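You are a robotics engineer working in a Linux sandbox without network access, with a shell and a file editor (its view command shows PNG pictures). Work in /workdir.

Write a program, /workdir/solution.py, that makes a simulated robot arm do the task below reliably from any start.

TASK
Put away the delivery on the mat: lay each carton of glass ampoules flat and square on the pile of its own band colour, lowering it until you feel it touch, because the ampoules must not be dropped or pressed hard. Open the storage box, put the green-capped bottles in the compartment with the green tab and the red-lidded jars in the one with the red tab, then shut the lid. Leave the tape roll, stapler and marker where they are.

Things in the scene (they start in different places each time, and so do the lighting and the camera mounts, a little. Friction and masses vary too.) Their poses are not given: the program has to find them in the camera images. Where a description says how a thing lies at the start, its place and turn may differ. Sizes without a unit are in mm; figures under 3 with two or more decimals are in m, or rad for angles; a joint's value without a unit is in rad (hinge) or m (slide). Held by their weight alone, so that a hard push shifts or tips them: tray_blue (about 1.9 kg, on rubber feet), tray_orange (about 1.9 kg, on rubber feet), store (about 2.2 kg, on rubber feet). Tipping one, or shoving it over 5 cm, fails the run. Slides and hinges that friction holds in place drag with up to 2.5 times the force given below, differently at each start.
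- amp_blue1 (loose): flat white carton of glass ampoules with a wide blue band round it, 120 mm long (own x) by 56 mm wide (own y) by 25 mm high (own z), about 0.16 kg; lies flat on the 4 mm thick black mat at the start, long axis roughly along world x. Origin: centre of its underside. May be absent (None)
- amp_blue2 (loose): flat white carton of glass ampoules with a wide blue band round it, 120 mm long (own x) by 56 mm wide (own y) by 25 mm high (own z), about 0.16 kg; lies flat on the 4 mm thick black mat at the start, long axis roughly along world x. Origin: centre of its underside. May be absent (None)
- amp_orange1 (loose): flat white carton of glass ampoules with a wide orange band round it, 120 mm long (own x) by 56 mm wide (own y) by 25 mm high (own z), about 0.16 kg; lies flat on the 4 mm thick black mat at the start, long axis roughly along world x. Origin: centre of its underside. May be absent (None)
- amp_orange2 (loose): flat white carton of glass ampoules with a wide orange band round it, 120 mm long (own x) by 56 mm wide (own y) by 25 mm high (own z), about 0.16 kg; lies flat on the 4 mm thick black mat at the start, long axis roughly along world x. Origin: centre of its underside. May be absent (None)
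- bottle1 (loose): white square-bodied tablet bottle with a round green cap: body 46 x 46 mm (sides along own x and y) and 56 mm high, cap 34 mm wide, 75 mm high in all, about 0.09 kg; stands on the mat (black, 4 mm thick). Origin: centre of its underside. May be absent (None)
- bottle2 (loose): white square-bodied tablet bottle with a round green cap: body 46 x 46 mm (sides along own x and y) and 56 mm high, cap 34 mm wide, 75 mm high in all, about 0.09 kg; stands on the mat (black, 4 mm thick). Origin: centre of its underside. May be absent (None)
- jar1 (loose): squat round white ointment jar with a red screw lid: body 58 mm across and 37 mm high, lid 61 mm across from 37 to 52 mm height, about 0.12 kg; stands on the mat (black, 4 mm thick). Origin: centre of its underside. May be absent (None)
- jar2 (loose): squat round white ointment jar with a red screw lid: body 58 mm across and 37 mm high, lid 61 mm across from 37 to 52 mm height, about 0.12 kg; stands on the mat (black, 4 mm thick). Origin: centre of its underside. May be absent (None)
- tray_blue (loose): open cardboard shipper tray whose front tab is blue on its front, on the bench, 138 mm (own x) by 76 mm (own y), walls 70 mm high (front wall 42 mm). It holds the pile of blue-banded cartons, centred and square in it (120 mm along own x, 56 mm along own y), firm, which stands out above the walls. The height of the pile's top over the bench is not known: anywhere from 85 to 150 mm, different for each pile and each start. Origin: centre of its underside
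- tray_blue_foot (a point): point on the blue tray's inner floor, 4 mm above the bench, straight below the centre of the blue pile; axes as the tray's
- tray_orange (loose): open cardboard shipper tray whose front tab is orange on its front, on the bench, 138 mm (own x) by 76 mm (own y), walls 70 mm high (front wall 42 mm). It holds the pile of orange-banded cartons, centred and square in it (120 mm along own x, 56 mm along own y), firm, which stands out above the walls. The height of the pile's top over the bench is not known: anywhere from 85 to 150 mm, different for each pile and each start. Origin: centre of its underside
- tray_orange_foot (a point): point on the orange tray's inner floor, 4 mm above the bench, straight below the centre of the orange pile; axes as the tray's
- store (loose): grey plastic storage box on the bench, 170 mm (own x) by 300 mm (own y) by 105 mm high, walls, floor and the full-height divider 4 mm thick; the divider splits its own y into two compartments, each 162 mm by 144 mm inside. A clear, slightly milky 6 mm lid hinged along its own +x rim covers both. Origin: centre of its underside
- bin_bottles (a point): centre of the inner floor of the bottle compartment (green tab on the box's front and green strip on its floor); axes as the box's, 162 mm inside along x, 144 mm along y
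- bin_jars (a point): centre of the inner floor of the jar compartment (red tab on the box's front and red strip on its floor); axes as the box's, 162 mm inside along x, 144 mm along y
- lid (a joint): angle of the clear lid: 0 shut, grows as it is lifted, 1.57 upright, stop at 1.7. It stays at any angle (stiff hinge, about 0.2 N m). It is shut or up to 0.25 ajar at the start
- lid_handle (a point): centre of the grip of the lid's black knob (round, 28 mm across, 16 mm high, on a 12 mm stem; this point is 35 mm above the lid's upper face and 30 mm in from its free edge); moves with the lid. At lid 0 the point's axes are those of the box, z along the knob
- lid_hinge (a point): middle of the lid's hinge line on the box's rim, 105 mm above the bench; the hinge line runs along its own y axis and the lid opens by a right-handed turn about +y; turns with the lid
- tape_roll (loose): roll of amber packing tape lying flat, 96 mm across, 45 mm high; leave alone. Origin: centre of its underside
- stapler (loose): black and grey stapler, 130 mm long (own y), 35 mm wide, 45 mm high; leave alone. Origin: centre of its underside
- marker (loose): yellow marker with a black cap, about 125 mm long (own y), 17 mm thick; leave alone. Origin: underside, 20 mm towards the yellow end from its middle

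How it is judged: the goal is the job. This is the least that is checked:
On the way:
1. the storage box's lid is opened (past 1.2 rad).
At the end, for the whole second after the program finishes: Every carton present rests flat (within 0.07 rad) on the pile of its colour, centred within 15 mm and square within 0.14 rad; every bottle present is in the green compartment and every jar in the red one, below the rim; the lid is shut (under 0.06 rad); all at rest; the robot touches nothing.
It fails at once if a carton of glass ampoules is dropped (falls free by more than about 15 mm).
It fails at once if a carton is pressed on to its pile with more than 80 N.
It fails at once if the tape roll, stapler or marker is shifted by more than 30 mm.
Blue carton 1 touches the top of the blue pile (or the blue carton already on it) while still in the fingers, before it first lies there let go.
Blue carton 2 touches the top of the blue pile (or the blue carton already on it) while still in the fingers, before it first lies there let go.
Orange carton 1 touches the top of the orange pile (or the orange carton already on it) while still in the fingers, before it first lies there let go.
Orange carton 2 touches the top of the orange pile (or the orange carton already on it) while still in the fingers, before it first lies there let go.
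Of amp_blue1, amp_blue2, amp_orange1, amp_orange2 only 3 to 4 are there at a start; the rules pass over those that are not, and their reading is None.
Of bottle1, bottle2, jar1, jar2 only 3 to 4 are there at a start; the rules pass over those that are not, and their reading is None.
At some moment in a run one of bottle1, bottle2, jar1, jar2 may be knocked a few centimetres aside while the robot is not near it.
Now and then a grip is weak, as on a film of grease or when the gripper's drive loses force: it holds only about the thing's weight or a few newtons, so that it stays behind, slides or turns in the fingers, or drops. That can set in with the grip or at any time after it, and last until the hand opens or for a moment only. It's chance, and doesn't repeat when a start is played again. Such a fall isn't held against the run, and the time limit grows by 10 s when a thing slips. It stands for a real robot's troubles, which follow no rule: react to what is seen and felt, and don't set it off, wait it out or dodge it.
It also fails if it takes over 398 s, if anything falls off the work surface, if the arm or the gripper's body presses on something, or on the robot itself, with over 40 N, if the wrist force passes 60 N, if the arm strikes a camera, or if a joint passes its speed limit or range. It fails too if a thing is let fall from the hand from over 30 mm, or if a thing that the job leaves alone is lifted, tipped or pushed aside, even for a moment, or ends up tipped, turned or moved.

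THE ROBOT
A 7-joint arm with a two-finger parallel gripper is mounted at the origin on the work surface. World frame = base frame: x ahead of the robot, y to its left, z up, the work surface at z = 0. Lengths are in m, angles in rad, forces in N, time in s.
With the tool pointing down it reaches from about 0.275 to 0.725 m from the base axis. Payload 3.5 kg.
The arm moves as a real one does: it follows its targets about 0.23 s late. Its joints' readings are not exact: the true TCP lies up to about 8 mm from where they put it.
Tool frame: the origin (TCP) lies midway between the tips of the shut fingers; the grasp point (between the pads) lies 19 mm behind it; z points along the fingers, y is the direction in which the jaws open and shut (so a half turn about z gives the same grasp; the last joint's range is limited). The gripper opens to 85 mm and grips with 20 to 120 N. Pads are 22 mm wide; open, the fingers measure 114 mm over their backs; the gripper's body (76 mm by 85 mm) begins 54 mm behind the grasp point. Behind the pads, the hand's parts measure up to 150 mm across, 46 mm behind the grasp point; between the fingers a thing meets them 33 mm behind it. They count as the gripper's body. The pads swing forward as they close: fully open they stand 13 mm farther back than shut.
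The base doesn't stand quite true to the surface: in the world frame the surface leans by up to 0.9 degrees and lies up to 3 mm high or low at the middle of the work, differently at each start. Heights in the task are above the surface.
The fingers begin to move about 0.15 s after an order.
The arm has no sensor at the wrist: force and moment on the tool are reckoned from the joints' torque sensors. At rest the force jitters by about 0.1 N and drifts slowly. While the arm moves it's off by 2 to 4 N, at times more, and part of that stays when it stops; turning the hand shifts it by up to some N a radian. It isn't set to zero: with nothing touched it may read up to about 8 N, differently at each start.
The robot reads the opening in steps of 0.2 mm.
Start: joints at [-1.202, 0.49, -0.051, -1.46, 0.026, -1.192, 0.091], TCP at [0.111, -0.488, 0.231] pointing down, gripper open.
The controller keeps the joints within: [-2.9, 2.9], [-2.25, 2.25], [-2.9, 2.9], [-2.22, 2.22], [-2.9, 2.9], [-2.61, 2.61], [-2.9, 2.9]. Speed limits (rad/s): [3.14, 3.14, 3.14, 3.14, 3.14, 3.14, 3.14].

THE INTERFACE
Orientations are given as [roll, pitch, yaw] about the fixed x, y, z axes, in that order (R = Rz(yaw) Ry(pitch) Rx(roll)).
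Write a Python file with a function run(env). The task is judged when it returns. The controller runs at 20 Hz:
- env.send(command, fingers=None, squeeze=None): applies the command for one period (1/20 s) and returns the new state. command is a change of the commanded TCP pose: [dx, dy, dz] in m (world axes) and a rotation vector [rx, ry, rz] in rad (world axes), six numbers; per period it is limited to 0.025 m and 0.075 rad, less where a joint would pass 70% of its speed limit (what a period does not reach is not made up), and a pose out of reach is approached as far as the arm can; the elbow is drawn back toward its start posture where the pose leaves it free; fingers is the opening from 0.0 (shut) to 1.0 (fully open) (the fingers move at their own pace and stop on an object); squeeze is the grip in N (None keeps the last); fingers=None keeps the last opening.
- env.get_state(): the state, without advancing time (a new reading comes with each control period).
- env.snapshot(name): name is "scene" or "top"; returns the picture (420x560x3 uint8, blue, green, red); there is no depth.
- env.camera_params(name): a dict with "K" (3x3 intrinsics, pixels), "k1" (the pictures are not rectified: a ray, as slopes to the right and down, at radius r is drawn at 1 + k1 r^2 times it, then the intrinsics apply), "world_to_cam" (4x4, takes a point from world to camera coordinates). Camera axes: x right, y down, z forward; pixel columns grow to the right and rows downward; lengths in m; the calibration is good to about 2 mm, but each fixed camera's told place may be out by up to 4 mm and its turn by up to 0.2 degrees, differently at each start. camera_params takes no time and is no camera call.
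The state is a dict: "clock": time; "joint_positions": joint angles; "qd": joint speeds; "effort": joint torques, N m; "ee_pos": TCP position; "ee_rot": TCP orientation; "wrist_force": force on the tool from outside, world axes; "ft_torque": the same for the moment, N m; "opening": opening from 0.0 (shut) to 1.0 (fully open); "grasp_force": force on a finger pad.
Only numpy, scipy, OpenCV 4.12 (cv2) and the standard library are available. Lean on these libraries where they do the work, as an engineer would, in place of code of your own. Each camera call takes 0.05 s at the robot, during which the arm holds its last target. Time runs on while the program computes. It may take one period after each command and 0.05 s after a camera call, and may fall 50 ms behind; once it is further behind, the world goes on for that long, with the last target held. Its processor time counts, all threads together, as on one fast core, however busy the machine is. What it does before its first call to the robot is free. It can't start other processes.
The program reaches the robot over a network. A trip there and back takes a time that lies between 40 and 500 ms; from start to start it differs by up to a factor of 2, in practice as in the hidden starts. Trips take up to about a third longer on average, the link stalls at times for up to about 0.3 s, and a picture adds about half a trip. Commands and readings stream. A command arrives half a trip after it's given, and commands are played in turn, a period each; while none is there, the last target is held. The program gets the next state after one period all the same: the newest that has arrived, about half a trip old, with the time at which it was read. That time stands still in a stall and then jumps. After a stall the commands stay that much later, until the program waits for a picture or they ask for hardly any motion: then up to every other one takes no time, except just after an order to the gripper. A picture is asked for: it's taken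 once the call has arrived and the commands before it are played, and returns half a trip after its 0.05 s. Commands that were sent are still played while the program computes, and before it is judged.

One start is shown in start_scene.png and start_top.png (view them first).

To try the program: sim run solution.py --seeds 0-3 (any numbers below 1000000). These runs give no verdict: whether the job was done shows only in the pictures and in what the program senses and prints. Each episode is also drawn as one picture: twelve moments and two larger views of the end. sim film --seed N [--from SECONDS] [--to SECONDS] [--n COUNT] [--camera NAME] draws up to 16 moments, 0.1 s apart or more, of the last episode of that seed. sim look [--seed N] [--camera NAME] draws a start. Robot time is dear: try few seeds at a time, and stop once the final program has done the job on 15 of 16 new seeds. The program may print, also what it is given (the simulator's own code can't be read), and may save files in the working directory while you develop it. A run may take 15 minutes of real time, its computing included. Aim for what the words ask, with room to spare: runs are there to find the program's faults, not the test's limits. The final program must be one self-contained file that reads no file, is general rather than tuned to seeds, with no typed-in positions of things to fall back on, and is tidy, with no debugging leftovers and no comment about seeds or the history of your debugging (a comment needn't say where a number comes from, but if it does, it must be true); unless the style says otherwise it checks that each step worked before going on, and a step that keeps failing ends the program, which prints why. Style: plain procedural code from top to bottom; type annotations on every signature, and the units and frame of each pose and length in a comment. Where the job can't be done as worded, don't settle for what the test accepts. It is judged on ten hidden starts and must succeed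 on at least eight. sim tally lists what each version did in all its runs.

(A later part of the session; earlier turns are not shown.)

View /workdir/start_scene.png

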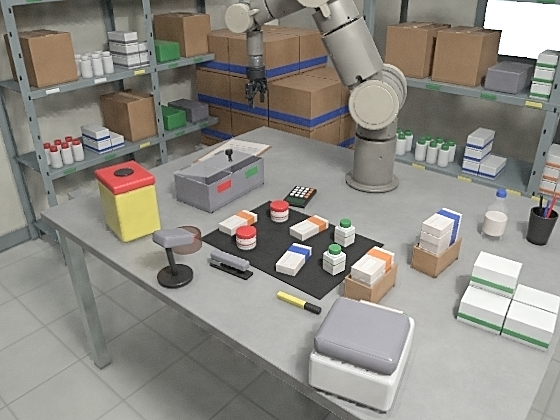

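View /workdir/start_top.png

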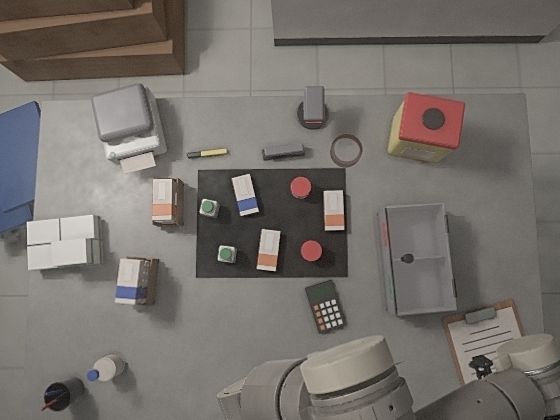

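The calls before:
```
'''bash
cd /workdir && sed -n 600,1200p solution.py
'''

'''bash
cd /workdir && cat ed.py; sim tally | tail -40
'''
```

```text
            raise Trouble("the hand ran into something")


def move(robot: Robot, waypoints: Sequence[Pose], speed: float = 0.45) -> None:
    """Go through waypoints along straight, eased and slightly overlapping legs; speed is the peak, m/s."""
    legs, (pos, rot), end, last = [], (robot.pos, robot.rot), 0.0, 0.0
    for next_pos, next_rot in (arm_pose(robot, waypoint) for waypoint in waypoints):
        shift, spin = next_pos - pos, Rotation.from_matrix(next_rot @ rot.T).as_rotvec()
        length = np.linalg.norm(shift)
        angle = np.linalg.norm(spin)
        swing = abs(np.angle(complex(*next_pos[:2]) / complex(*pos[:2])))  # rad about the base axis
        duration = max(np.pi / 2 * max(length / speed, angle / 1.1, (angle + swing) / 1.4), 2.2 * np.sqrt(length), 0.1)
        begin = end - 0.3 * min(last, duration)
        legs.append((begin, duration, shift, spin))
        pos, rot, end, last = next_pos, next_rot, begin + duration, duration
    path = []
    for time in np.arange(PERIOD, end + PERIOD, PERIOD):
        pos, rot = robot.pos, robot.rot
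        for begin, duration, shift, spin in legs:
            share = (1 - np.cos(np.pi * np.clip((time - begin) / duration, 0, 1))) / 2
            pos, rot = pos + share * shift, cv2.Rodrigues(share * spin)[0] @ rot
        path.append((pos, rot))
    follow(robot, path)


def settle(robot: Robot) -> bool:
    """Wait for the arm to arrive. If it stops elsewhere, take that pose as the commanded one and return False."""
    track = []
    while len(track) < 60:
        hold(robot, PERIOD)
        pos, rot = arm_pose(robot, bench_pose(robot, measured=True))
        if np.linalg.norm(force_of(robot)) > BUMP:
            step(robot, pos + 0.004 * UP, rot)
            hold(robot, 0.6)
            raise Trouble("the hand ran into something")
        track.append(pos)
        gap, twist = np.linalg.norm(pos - robot.pos), Rotation.from_matrix(rot @ robot.rot.T).magnitude()
        if gap < 0.0015 and twist < 0.01:
            return True
        if len(track) > 26 and np.linalg.norm(pos - track[-10]) < 0.0004:
            break
    robot.pos, robot.rot = pos, rot
    return False


def arrive(robot: Robot, waypoints: Sequence[Pose], speed: float = 0.45) -> None:
    """Move, and make sure that the hand has come to the last waypoint."""
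    move(robot, waypoints, speed)
    for _ in range(2):
        if settle(robot):
            return
        move(robot, waypoints[-1:], 0.1)
    if np.linalg.norm(bench_pose(robot, measured=True)[0] - waypoints[-1][0]) > 0.004:
        raise Trouble("the arm cannot reach there")


def overhead(pose: Pose) -> Pose:
    """A pose at travel height above a given one, drawn in toward the base as far as reach requires."""
    return np.append(pose[0][:2] * min(1.0, 0.62 / np.hypot(*pose[0][:2])), TRAVEL_HEIGHT), pose[1]


def route(robot: Robot, goal: Pose) -> list[Pose]:
    """Waypoints over everything on the bench, and round the base, to a goal."""
    here = bench_pose(robot)
    start, end = overhead(here), overhead(goal)
    clear = np.append(here[0][:2], max(here[0][2], 0.16))
    waypoints = [(clear, here[1]), start, end, goal]
    middle = (start[0] + end[0]) / 2
    if np.hypot(*middle[:2]) < 0.32:
        waypoints.insert(2, (np.append(middle[:2] * 0.42 / np.hypot(*middle[:2]), TRAVEL_HEIGHT), start[1]))
    return waypoints


def look(robot: Robot, side: int) -> tuple[View, View]:
    """Swing the arm out of the cameras' way, to the left (1) or the right (-1), and take both pictures."""
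    move(robot, route(robot, (np.array([0.13, 0.44 * side, TRAVEL_HEIGHT]), pointing_down(0.3 * side))))
    hold(robot, 0.2)
    return take_view(robot, "top"), take_view(robot, "scene")


def order_fingers(robot: Robot, opening: float) -> None:
    """Start the fingers toward an opening (m)."""
    robot.holding = 0.0
    robot.state = robot.env.send(np.zeros(6), fingers=opening / FULL_OPENING, squeeze=SQUEEZE)


def open_fingers(robot: Robot, opening: float) -> None:
    order_fingers(robot, opening)
    for _ in range(40):
        hold(robot, PERIOD)
        if abs(opening_of(robot) - opening) < 0.002:
            return
    raise Trouble("the fingers do not open")


def grip(robot: Robot, width: float) -> None:
    """Close on a thing of a width (m), and check that it is there."""
    order_fingers(robot, 0.0)
    step(robot, robot.pos + 0.001 * UP, robot.rot)  # the pads swing forward as they close
    firm = 0
    for _ in range(40):
        hold(robot, PERIOD)
        firm = firm + 1 if robot.state["grasp_force"] > 0.5 * SQUEEZE else 0
        if firm == 4:
            break
    if firm < 4 or abs(opening_of(robot) - width) > 0.005:
        raise Trouble(f"poor grip: {opening_of(robot) * 1000:.0f} mm wide, {robot.state['grasp_force']:.0f} N")
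    robot.holding = opening_of(robot)


def feel_down(robot: Robot, stages: Sequence[tuple[float, float]], heading: Array = -UP) -> float | None:
    """Lower the hand until it meets something firm; return the TCP's height (m) then, or None if nothing came.

    Each stage is a distance (m) and a speed (m/s). The force reading wanders by a few newtons, so the hand stops
    at a quick rise, and that is a touch if a clear push is still there once the arm is at rest.
    """
    down = robot.level @ heading
    start = force_of(robot)[2]
    recent, clock = [start], -1.0
    for distance, speed in stages:
        while distance > 0:
            advance = speed * PERIOD * (robot.state["clock"] > clock)  # none while the link stalls
            clock = robot.state["clock"]
            step(robot, robot.pos + advance * down, robot.rot)
            distance -= advance
            recent = recent[-15:] + [force_of(robot)[2]]
            free = min(np.median(recent[:6]), start + 3)
            if recent[-1] - free > 4:
                lead = (robot.pos - robot.state["ee_pos"]) @ down
                step(robot, robot.pos - max(lead - 0.0007, 0) * down, robot.rot)
                hold(robot, 0.6)
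                if force_of(robot)[2] - free > 8:
                    return bench_pose(robot, measured=True)[0][2]
                recent = [force_of(robot)[2]]
    return None


def report(robot: Robot, text: str) -> None:
    print(f"{robot.state['clock']:3.0f} s: {text}")


def attempt(robot: Robot, what: str, action: Callable[[], Any]) -> Any:
    """Do a step, starting it afresh after trouble; give up if it keeps failing."""
    for _ in range(TRIES):
        try:
            return action()
        except Trouble as trouble:
            report(robot, f"{what}: {trouble}")
            reason = trouble
    raise GiveUp(f"{what} failed {TRIES} times, the last time because {reason}")


def withdraw(robot: Robot, opening: float, rise: float = 0.07) -> None:
    """Open to a width (m) and back the hand straight up (m)."""
    open_fingers(robot, opening)
    pos, rot = bench_pose(robot)
    move(robot, [(pos + rise * UP, rot)], 0.25)


# ---------------------------------------------------------------- calibrating the arm against the cameras

def calibrate_height(robot: Robot, mat: Obstacle, obstacles: Sequence[Obstacle]) -> None:
    """Touch a free spot of the mat with the shut fingers."""
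    centre = np.append(mat.footprint.mean(axis=0), MAT_THICKNESS)
    rot = pointing_down(0.0)
    offsets = np.arange(-0.16, 0.161, 0.02)
    spots = [spot for spot in centre + block(offsets, offsets, (0,)) if distance_to(mat, spot) < -0.03]
    spot = max(spots, key=lambda p: min(hand_room((p, rot), 0.0, obstacles), 0.035) - 0.05 * np.linalg.norm(p - centre))
    order_fingers(robot, 0.0)
    arrive(robot, route(robot, (spot + 0.10 * UP, rot)))
    arrive(robot, [(spot + 0.015 * UP, rot)], 0.15)
    met = feel_down(robot, [(0.032, 0.003)])
    move(robot, [(spot + 0.10 * UP, rot)])
    if met is None:
        raise Trouble("the mat was not felt")
    robot.to_arm[2, 3] += met - MAT_THICKNESS
    report(robot, f"mat felt {(met - MAT_THICKNESS) * 1000:.1f} mm above where it was seen")


def find_fingertips(top: View, pose: Pose) -> tuple[Array, float]:
    """The x, y (m) at which the shut fingertips show when the arm tells a tool pose, and how well they show."""
    told, rot = pose

    def model(x: Array, view: View) -> list[Part]:
        # x: the TCP's x, y (m), and the length of finger (m) that shows dark, which varies with the light
        return placed([Part(block((-0.011, 0.011), (-0.005, 0.005), (-x[2], 0)), DARK)], rot, (x[0], x[1], told[2]))

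    shift = match(top, model(np.append(told[:2], 0.028), top), 8)[1]
    rough = unproject(top, project(top, told) + shift, told[2])
    x = refine(model, [*rough[:2], 0.028], [0.01] * 3, [top], (3, 2, 1.5))
    x = refine(model, [*x[:2], 0.018], [0.01, 0.01, 0.004], [top], (1.5, 1.5))  # again, clear of the wider links
    return x[:2], match(top, model(x, top))[0]


def sight_hand(robot: Robot, pos: Array) -> tuple[complex, complex]:
    """Show the shut fingertips to the top camera at a position (m); return their seen and told x + iy (m)."""
    side, sightings = np.sign(pos[1]), []
    for swing in (0.0, 0.35, 0.7):  # rad; a turn takes the glare off the fingers
        goal = (pos, turn("z", swing * side) @ turn("x", -SHOW_TILT * side) @ pointing_down(0.0))
        arrive(robot, [goal] if sightings else route(robot, goal))
        top = take_view(robot, "top")
        hold(robot, PERIOD)
        pose = bench_pose(robot, measured=True)
        sightings.append((*find_fingertips(top, pose), pose[0][:2]))
        if sightings[-1][1] > GOOD_MATCH:
            break
    seen, score, told = max(sightings, key=lambda sighting: sighting[1])
    if score < FAINT_MATCH:
        raise Trouble("the fingertips are not to be seen")
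    report(robot, f"fingertips seen {np.round((seen - told) * 1000, 1)} mm from their told place")
    return complex(*seen), complex(*told)


def calibrate_sideways(robot: Robot, mat: Obstacle, box: Box) -> None:
    """Sight the hand against plain ground on both sides of the work, and fit a shift, a turn and a scale."""
    beside_mat = np.array([mat.footprint[:, 0].min() - 0.045, mat.footprint[:, 1].max() - 0.07, 0.17])  # m
    wrist_y = abs(box.pos[1]) + WRIST_TO_TCP * np.sin(SHOW_TILT)
    over_box = np.array([min(box.pos[0] - 0.04, np.sqrt(0.68**2 - wrist_y**2)), box.pos[1], 0.23])  # m
    (seen1, told1), (seen2, told2) = (sight_hand(robot, pos) for pos in (beside_mat, over_box))
    factor = (told2 - told1) / (seen2 - seen1)
    shift = told1 - factor * seen1
    if abs(factor - 1) > 0.035:
        raise Trouble("the two sightings disagree")
    correction = np.eye(4)
    correction[:2] = [[factor.real, -factor.imag, 0, shift.real], [factor.imag, factor.real, 0, shift.imag]]
    robot.to_arm = robot.to_arm @ correction


# ---------------------------------------------------------------- the lid

def knob_grasp(box: Box, lid: float) -> Pose:
    """The tool pose that holds the knob at a lid angle (rad).

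    The jaw axis is fixed in the lid and the knob pivots about it, so the hand stays nearly upright. Where the box
    stands far out, that axis is skewed to the hinge, which leans the wrist toward the base as the lid rises.
    """
    to_bench = turn("z", box.yaw)
    farthest = box.pos + to_bench @ (HINGE + turn("y", LID_OPEN) @ KNOB)
    skew = np.clip((np.hypot(*farthest[:2]) - 0.60) / 0.27, 0, 0.55) * np.sign(farthest @ to_bench[:, 1])
    jaw = to_bench @ turn("y", lid) @ turn("z", skew) @ (0.0, 1.0, 0.0)
    fingers = jaw * jaw[2] - UP
    fingers /= np.linalg.norm(fingers)
    across = np.cross(jaw, fingers)
    rot = np.column_stack([across, jaw, fingers])
    if (to_bench @ (0.0, 1.0, 0.0)) @ np.cross(box.pos, UP) < 0:  # the half turn that suits the last joint
        rot = rot @ turn("z", np.pi)
    return box.pos + to_bench @ (HINGE + turn("y", lid) @ KNOB) + 0.016 * fingers, rot


def swing_lid(robot: Robot, box: Box, goal: float) -> None:
    """Take the knob, turn the lid to an angle (rad) and let go. For 0, lower it until it is felt to shut."""
    pos, rot = knob_grasp(box, box.lid)
    order_fingers(robot, 0.060)
    arrive(robot, route(robot, (pos - 0.08 * rot[:, 2], rot)))
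    arrive(robot, [(pos, rot)], 0.1)
    hold(robot, 0.2)
    free, give = force_of(robot), np.zeros(3)  # give: m by which the hand has yielded from the planned arc
    try:
        grip(robot, 0.028)
        end = max(goal, 0.06)
        shares = (1 - np.cos(np.linspace(0, np.pi, 20 + round(80 * abs(end - box.lid))))) / 2
        angles = box.lid + np.append(shares, np.ones(12)) * (end - box.lid)
        for lid, turned in zip(angles[1:], np.abs(np.diff(angles))):
            load = force_of(robot) - free
            if np.linalg.norm(load) > BUMP:
                raise Trouble("the lid resists")
            along = turn("z", box.yaw) @ np.cross((0, 1, 0), turn("y", lid) @ KNOB) / np.linalg.norm(KNOB)
            across = load - (load @ along) * along
            give += 0.0012 * turned * (across - np.clip(across, -1.5, 1.5))  # 1.2 mm per rad and N beyond the noise
            pos, rot = knob_grasp(box, lid)
            step(robot, *arm_pose(robot, (pos + give, rot)))
        if goal == 0 and feel_down(robot, [(0.035, 0.0035)], -along) is None:
            raise Trouble("it was not felt to shut")
    finally:
        open_fingers(robot, 0.060)
        pos, rot = bench_pose(robot)
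        move(robot, [(pos - 0.08 * rot[:, 2], rot)], 0.25)


def set_lid(robot: Robot, box: Box, goal: float, tolerance: float) -> Box:
    """Bring the lid to within a tolerance of an angle (rad), as the cameras see it."""
    for _ in range(TRIES):
        try:
            swing_lid(robot, box, goal)
        except Trouble as trouble:
            report(robot, f"turning the lid: {trouble}")
        box = attempt(robot, "looking at the lid", lambda: fit_box(box, *look(robot, -1)))
        report(robot, f"the lid stands at {box.lid:.3f} rad")
        if abs(box.lid - goal) < tolerance:
            return box
    raise GiveUp(f"the lid would not go to {goal:.2f} rad in {TRIES} tries")


# ---------------------------------------------------------------- picking and placing

def plan_grasp(thing: Thing, yaw: float, lean: float, obstacles: Sequence[Obstacle]) -> Grasp:
    """A grasp with room for the hand; by preference square to the thing and near a wished-for yaw (rad)."""
    shape = thing.shape
    pos = thing.pos + (shape.tips - tip_setback(shape.width)) * UP
    options = []
    for spin, margin in itertools.product(np.arange(0, np.pi - 0.01, shape.jaw_step), (0.012, 0.010, 0.008, 0.006)):
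        swing = wrap(thing.yaw + spin - yaw, np.pi)
        pose, opening = (pos, pointing_down(yaw + swing, lean)), shape.width + 2 * margin  # margin: m from pad to thing
        room = hand_room(pose, opening, obstacles)
        merit = min(room, margin) + 0.2 * min(room, 0.02) - 0.001 * abs(swing) - 0.002 * abs(wrap(spin, np.pi / 2))
        options.append((merit, Grasp(pose, yaw + swing, opening, room)))
    return max(options, key=lambda option: option[0])[1]


def pick(robot: Robot, thing: Thing, grasp: Grasp, scene: View, hover: float) -> None:
    """Grip a thing, after checking from a TCP height of hover (m) that it still is as the scene picture showed."""
    pos, rot = grasp.pose
    order_fingers(robot, grasp.opening)
    arrive(robot, route(robot, (np.append(pos[:2], hover), rot)))
    before, now = (match(view, parts_of(thing)[:1], 1)[0] for view in (scene, take_view(robot, "scene")))
    if before > 0.3 and now < 0.55 * before:
        raise Trouble("it has moved")
    try:
        if grasp.room < 0.003 or thing.shape.name.startswith("lying") or thing.pos[2] > 2 * MAT_THICKNESS:
            arrive(robot, [(pos + 0.032 * UP, rot)], 0.1)
            met = feel_down(robot, [(0.032, 0.006)])
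            if met is not None and met > pos[2] + 0.008:
                raise Trouble("the fingers cannot get down beside it")
        else:
            arrive(robot, [grasp.pose], 0.1)
        grip(robot, thing.shape.width)
    except Trouble:
        withdraw(robot, grasp.opening)
        raise


def set_down(robot: Robot, goal: Pose, width: float) -> None:
    """Lower the held thing, of a width (m), until it is felt to touch near a goal pose, and let go."""
    arrive(robot, [(goal[0] + 0.022 * UP, goal[1])], 0.15)
    met = feel_down(robot, [(0.015, 0.006), (0.021, 0.003)])
    if met is None:  # the hand is well below the goal, so the thing stands there and the pads slide along it
        report(robot, "it slid in the fingers as it was set down")
    else:
        report(robot, f"touch felt {(met - goal[0][2]) * 1000:.1f} mm above the expected height")
    withdraw(robot, width + 0.012)


def deliver(robot: Robot, grasp: Pose, over: Sequence[Array], height: float, goal: Pose) -> None:
    """Carry the held thing at a TCP height (m) over some places (m) and set it down; failing that, put it back."""
    width = robot.holding
    start = (np.append(grasp[0][:2], height), grasp[1])
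    try:
        arrive(robot, [start, *((np.append(pos[:2], height), goal[1]) for pos in over)], 0.4)
        set_down(robot, goal, width)
    except Trouble:
        if robot.holding:
            pos, rot = bench_pose(robot)
            arrive(robot, [(np.append(pos[:2], height), rot), start], 0.2)
            set_down(robot, grasp, width)
        raise


def plan_slot(box: Box, thing: Thing, grasp: Grasp, rot: Array, stored: Sequence[Thing]) -> tuple[Thing, float]:
    """A thing as it will stand in its compartment, put there with a tool rotation, and the room (m) round it.

    The first thing goes to the end farther from the base, into a corner if the hand allows, so that a second fits.
    """
    others = thing_obstacles(stored) + box_obstacles(box, thing.shape.colour)
    turned = thing._replace(pos=np.zeros(3), yaw=thing.yaw + np.arctan2(rot[1, 0], rot[0, 0]) - grasp.yaw)
    own = obstacle(np.concatenate([part.corners for part in parts_of(turned)]))
    options = []
    for x, y in itertools.product((0, -0.01, 0.01, -0.025, 0.025, -0.045), np.arange(-0.042, 0.043, 0.0035)):  # m, own axes
        slot = box.pos + turn("z", box.yaw) @ (x, compartment_y(box, thing.shape.colour) + y, BOX_FLOOR)
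        room = min(gap_between(own._replace(footprint=np.float32(own.footprint + slot[:2])), other) for other in others)
        if room > -0.005:
            pose = (slot + grasp.pose[0] - thing.pos, rot)
            room = min(room, hand_room(pose, thing.shape.width + 0.012, others) - 0.004)
        if stored:
            merit = min(room, 0.02) - 0.02 * abs(x)
        else:
            merit = min(room, 0.006) + 0.3 * min(room, 0.01) + 0.4 * abs(y) - 0.03 * x + 0.01 * np.linalg.norm(slot)
        options.append((merit, turned._replace(pos=slot), room))
    return max(options, key=lambda option: option[0])[1:]


def stow(robot: Robot, thing: Thing, box: Box, stored: Sequence[Thing], obstacles: Sequence[Obstacle], scene: View) -> Thing:
    """Carry one bottle or jar into its compartment, which holds the stored things; return it as it was put."""
    yaw = wrap(box.yaw + np.pi / 2, np.pi)  # the jaws lie along the compartment's longer side
    slot = thing
    for _ in range(2):  # the lean and the slot depend on each other
        lean = max(lean_for(slot.pos), lean_for(thing.pos, FAR_REACH))
        grasp, rot = plan_grasp(thing, yaw, lean, obstacles), pointing_down(yaw, lean)
        slot, room = plan_slot(box, thing, grasp, rot, stored)
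    if room < -0.003:
        raise Trouble("there is no room for it in its compartment")
    pick(robot, thing, grasp, scene, RIM + 0.035)
    above_base = grasp.pose[0][2] - thing.pos[2]  # m from the thing's underside to the TCP
    middle = box.pos + turn("z", box.yaw) @ (0, compartment_y(box, thing.shape.colour), 0)
    entry = slot.pos + 0.18 * (middle - slot.pos)  # it passes the rim a little farther from the walls
    in_front = entry - turn("z", box.yaw) @ (0.11, 0, 0)  # and never passes over the other compartment
    try:
        deliver(robot, grasp.pose, [in_front, entry], RIM + 0.022 + above_base, (slot.pos + above_base * UP, rot))
    except Slipped:
        if compartment_of(box, bench_pose(robot, measured=True)[0]) != thing.shape.colour:
            raise
        report(robot, "it slipped out of the fingers into its compartment")
    return slot


def find_containers(top: View) -> list[Thing]:
    return [thing for shapes in (BOTTLES, JARS) for thing in find_things(top, shapes, MAT_THICKNESS)]


def find_cartons(top: View, piles: Sequence[Thing]) -> list[Thing]:
    """The cartons that are not on a pile."""
    found = [thing for shape in CARTONS.values() for thing in find_things(top, [shape], MAT_THICKNESS)]
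    return [thing for thing in found
            if all(np.linalg.norm(project(top, thing.pos) - project(top, pile.pos)) > 16 for pile in piles)]


def fill_box(robot: Robot, box: Box, piles: Sequence[Thing], clutter: Sequence[Obstacle], count: int) -> None:
    """Stow the bottles, then the jars, looking afresh before each, until count of them are in the box."""
    put: list[Thing] = []  # what the hand has left in the box; it stands in for things not recognised there
    for _ in range(count + TRIES + 1):
        try:
            top, scene = look(robot, -1)
            things = find_containers(top)
            loose = [thing for thing in things if compartment_of(box, thing.pos) != thing.shape.colour]
            if len(things) - len(loose) >= count or (not loose and len(put) >= count):
                return
            if not loose:
                raise Trouble("a bottle or jar cannot be found")
            thing = min(loose, key=lambda thing: (thing.shape.colour == "red", np.linalg.norm(thing.pos - box.pos)))
            seen, left = ([other for other in group if compartment_of(box, other.pos) == thing.shape.colour]
                          for group in (things, put))
            others = [other for other in things if other is not thing] + find_cartons(top, piles) + list(piles)
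            obstacles = thing_obstacles(others) + box_obstacles(box, compartment_of(box, thing.pos)) + list(clutter)
            report(robot, f"stowing a {thing.shape.name}")
            put.append(stow(robot, on_its_support(thing, top, scene), box, seen or left, obstacles, scene))
        except Trouble as trouble:
            report(robot, str(trouble))
    raise GiveUp("stowing the bottles and jars keeps failing")


def stack(robot: Robot, carton: Thing, seat: Thing, clear: float, obstacles: Sequence[Obstacle], scene: View) -> None:
    """Lay a carton on the face of a pile, carrying its underside at a height of clear (m)."""
    yaw, lean = wrap(seat.yaw, np.pi), lean_for(seat.pos)
    grasp = plan_grasp(carton, yaw, lean, obstacles)
    pick(robot, carton, grasp, scene, carton.pos[2] + 0.06)
    above_base = grasp.pose[0][2] - carton.pos[2]  # m from the carton's underside to the TCP
    deliver(robot, grasp.pose, [seat.pos], clear + above_base, (seat.pos + above_base * UP, pointing_down(yaw, lean)))


def raised(pile: Thing, layers: int) -> Thing:
    return pile._replace(pos=pile.pos + layers * CARTON_HEIGHT * UP)


def inspect_pile(pile: Thing, expected: int, top: View, scene: View) -> tuple[int, Thing]:
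    """How many cartons have been added to a pile, and its top face as it lies now.

    The expected number stands where the scene camera cannot see the top.
    """
    faces = [face for face in find_things(top, [pile.shape], raised(pile, expected).pos[2], FAINT_MATCH)
             if np.linalg.norm(face.pos[:2] - pile.pos[:2]) < 0.05]
    if not faces:
        raise Trouble(f"the top of the {pile.shape.colour} pile is not to be seen")
    pixel = project(top, faces[0].pos)
    trials = [faces[0]._replace(pos=unproject(top, pixel, raised(pile, layers).pos[2])) for layers in range(3)]
    scores = [match(scene, parts_of(trial), 1)[0] for trial in trials]
    layers = int(np.argmax(scores)) if max(scores) > 0.4 else expected
    return layers, fit_thing(trials[layers], [top])


def stack_cartons(robot: Robot, piles: dict[str, Thing], fixed: Sequence[Obstacle], counts: dict[str, int]) -> None:
    """Lay the cartons on their piles until all are seen to lie there centred and square.

    The cartons nearest the piles go first, so that none is carried over another.
    """
    aim = {colour: np.zeros(3) for colour in piles}  # m; makes up for the arm's remaining error along the jaws
    laid = {colour: 0 for colour in piles}  # cartons lowered by feel; one that fell on to its pile is laid again
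    side, just_laid = -1, None
    for _ in range(sum(counts.values()) + TRIES + 1):
        try:
            top, scene = look(robot, side)
            side = 1
            loose = find_cartons(top, list(piles.values()))
            layers, faces, askew = {}, {}, []
            for colour, pile in piles.items():
                left = sum(carton.shape.colour == colour for carton in loose)
                layers[colour], faces[colour] = inspect_pile(pile, max(counts[colour] - left, 0), top, scene)
                shift, twist = (faces[colour].pos - pile.pos) * (1, 1, 0), wrap(faces[colour].yaw - pile.yaw, np.pi)
                if layers[colour] and (np.linalg.norm(shift) > 0.008 or abs(twist) > 0.06 or layers[colour] > laid[colour]):
                    askew.append(colour)
                if colour == just_laid:
                    report(robot, f"it lies {np.linalg.norm(shift) * 1000:.1f} mm and {abs(twist):.3f} rad off the pile")
                    jaw = turn("z", pile.yaw)[:, 1]
                    aim[colour] -= np.clip(shift @ jaw, -0.01, 0.01) * jaw
                    just_laid = None
            if askew:
                colour = askew[0]
                report(robot, f"straightening the top carton of the {colour} pile")
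                carton = raised(faces.pop(colour), -1)._replace(shape=CARTONS[colour])
                layers[colour] -= 1
                seat = raised(piles[colour], layers[colour])
                clear = seat.pos[2] + 0.022
            elif layers == counts:
                return
            elif loose:
                carton = min(loose, key=lambda thing: abs(thing.pos[1] - piles[thing.shape.colour].pos[1]))
                loose = [other for other in loose if other is not carton]
                colour, carton = carton.shape.colour, on_its_support(carton, top, scene)
                report(robot, f"taking a carton to the {colour} pile")
                seat = raised(piles[colour], layers[colour])
                clear = max(face.pos[2] for face in faces.values()) + 0.025
            else:
                raise Trouble("a carton cannot be found")
            stack(robot, carton, seat._replace(pos=seat.pos + aim[colour]), clear,
                  thing_obstacles([*loose, *faces.values()]) + list(fixed), scene)
            just_laid, laid[colour] = colour, layers[colour] + 1
        except Trouble as trouble:
            report(robot, str(trouble))
    raise GiveUp("stacking the cartons keeps failing")


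# ---------------------------------------------------------------- the job

def survey(robot: Robot) -> Layout:
    """Find everything from the start pose, where the arm hides nothing."""
    robot.cameras = {}
    top, scene = take_view(robot, "top"), take_view(robot, "scene")
    mat = find_bench(robot, top, scene)
    top, scene = (view._replace(pose=robot.cameras[view.name]) for view in (top, scene))
    box = find_box(top, scene)
    piles = {colour: find_pile(colour, top, scene, mat) for colour in PILES}
    containers, cartons = ([thing for thing in things if distance_to(mat, thing.pos) < 0.06]
                           for things in (find_containers(top), find_cartons(top, list(piles.values()))))
    if not (3 <= len(containers) <= 4 and 3 <= len(cartons) <= 4):
        raise Trouble(f"{len(containers)} bottles and jars and {len(cartons)} cartons are seen on the mat")
    known = thing_obstacles([*containers, *cartons, *piles.values()]) + box_obstacles(box)
    return Layout(mat, box, piles, containers, cartons, clutter_obstacles(top, [mat, *known]))


def run(env: Any) -> None:
    cv2.setNumThreads(1)
    state = env.get_state()
    robot = Robot(env, state, np.array(state["ee_pos"]), Rotation.from_euler("xyz", state["ee_rot"]).as_matrix())
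    try:
        mat, box, piles, containers, cartons, clutter = attempt(robot, "the survey", lambda: survey(robot))
        attempt(robot, "touching the mat", lambda: calibrate_height(robot, mat, thing_obstacles(containers + cartons)))
        attempt(robot, "sighting the hand", lambda: calibrate_sideways(robot, mat, box))
        box = set_lid(robot, box, LID_OPEN, 0.10)
        fill_box(robot, box, list(piles.values()), clutter, len(containers))
        box = set_lid(robot, box, 0.0, 0.04)
        counts = {colour: sum(carton.shape.colour == colour for carton in cartons) for colour in piles}
        stack_cartons(robot, piles, box_obstacles(box) + clutter, counts)
        report(robot, "everything is put away")
    except GiveUp as reason:
        report(robot, f"stopping: {reason}")
```

```text
s=open('solution.py').read()
def rep(a,b):
    global s
    assert s.count(a)>=1,a
    s=s.replace(a,b)
def between(a,b,new):
    global s
    i=s.index(a);j=s.index(b,i); s=s[:i]+new+s[j:]
def save(): open('solution.py','w').write(s)
version 1, grab.py: 2 runs, on seeds 0-1; peak wrist force 0 N, highest fall 0 mm, largest shift of a thing to be left alone 0 mm
version 2, grab.py: 10 runs, on seeds 2-11; peak wrist force 0 N, highest fall 0 mm, largest shift of a thing to be left alone 0 mm
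version 3, exp1.py: 1 runs, on seeds 0; peak wrist force 60 N, highest fall 0 mm, largest shift of a thing to be left alone 0 mm
version 4, exp1.py: 1 runs, on seeds 0; peak wrist force 2 N, highest fall 0 mm, largest shift of a thing to be left alone 0 mm
version 5, dev.py: 1 runs, on seeds 0; peak wrist force 34 N, highest fall 0 mm, largest shift of a thing to be left alone 0 mm
version 6, dev.py: 4 runs, on seeds 1-4; peak wrist force 38 N, highest fall 0 mm, largest shift of a thing to be left alone 0 mm
version 7, dev.py: 4 runs, on seeds 5-8; peak wrist force 36 N, highest fall 8 mm, largest shift of a thing to be left alone 0 mm
version 8, dev.py: 4 runs, on seeds 6,9-11; peak wrist force 31 N, highest fall 8 mm, largest shift of a thing to be left alone 0 mm
version 9, dev.py: 1 runs, on seeds 3; peak wrist force 22 N, highest fall 0 mm, largest shift of a thing to be left alone 0 mm
The program as it stands hasn't run.
```

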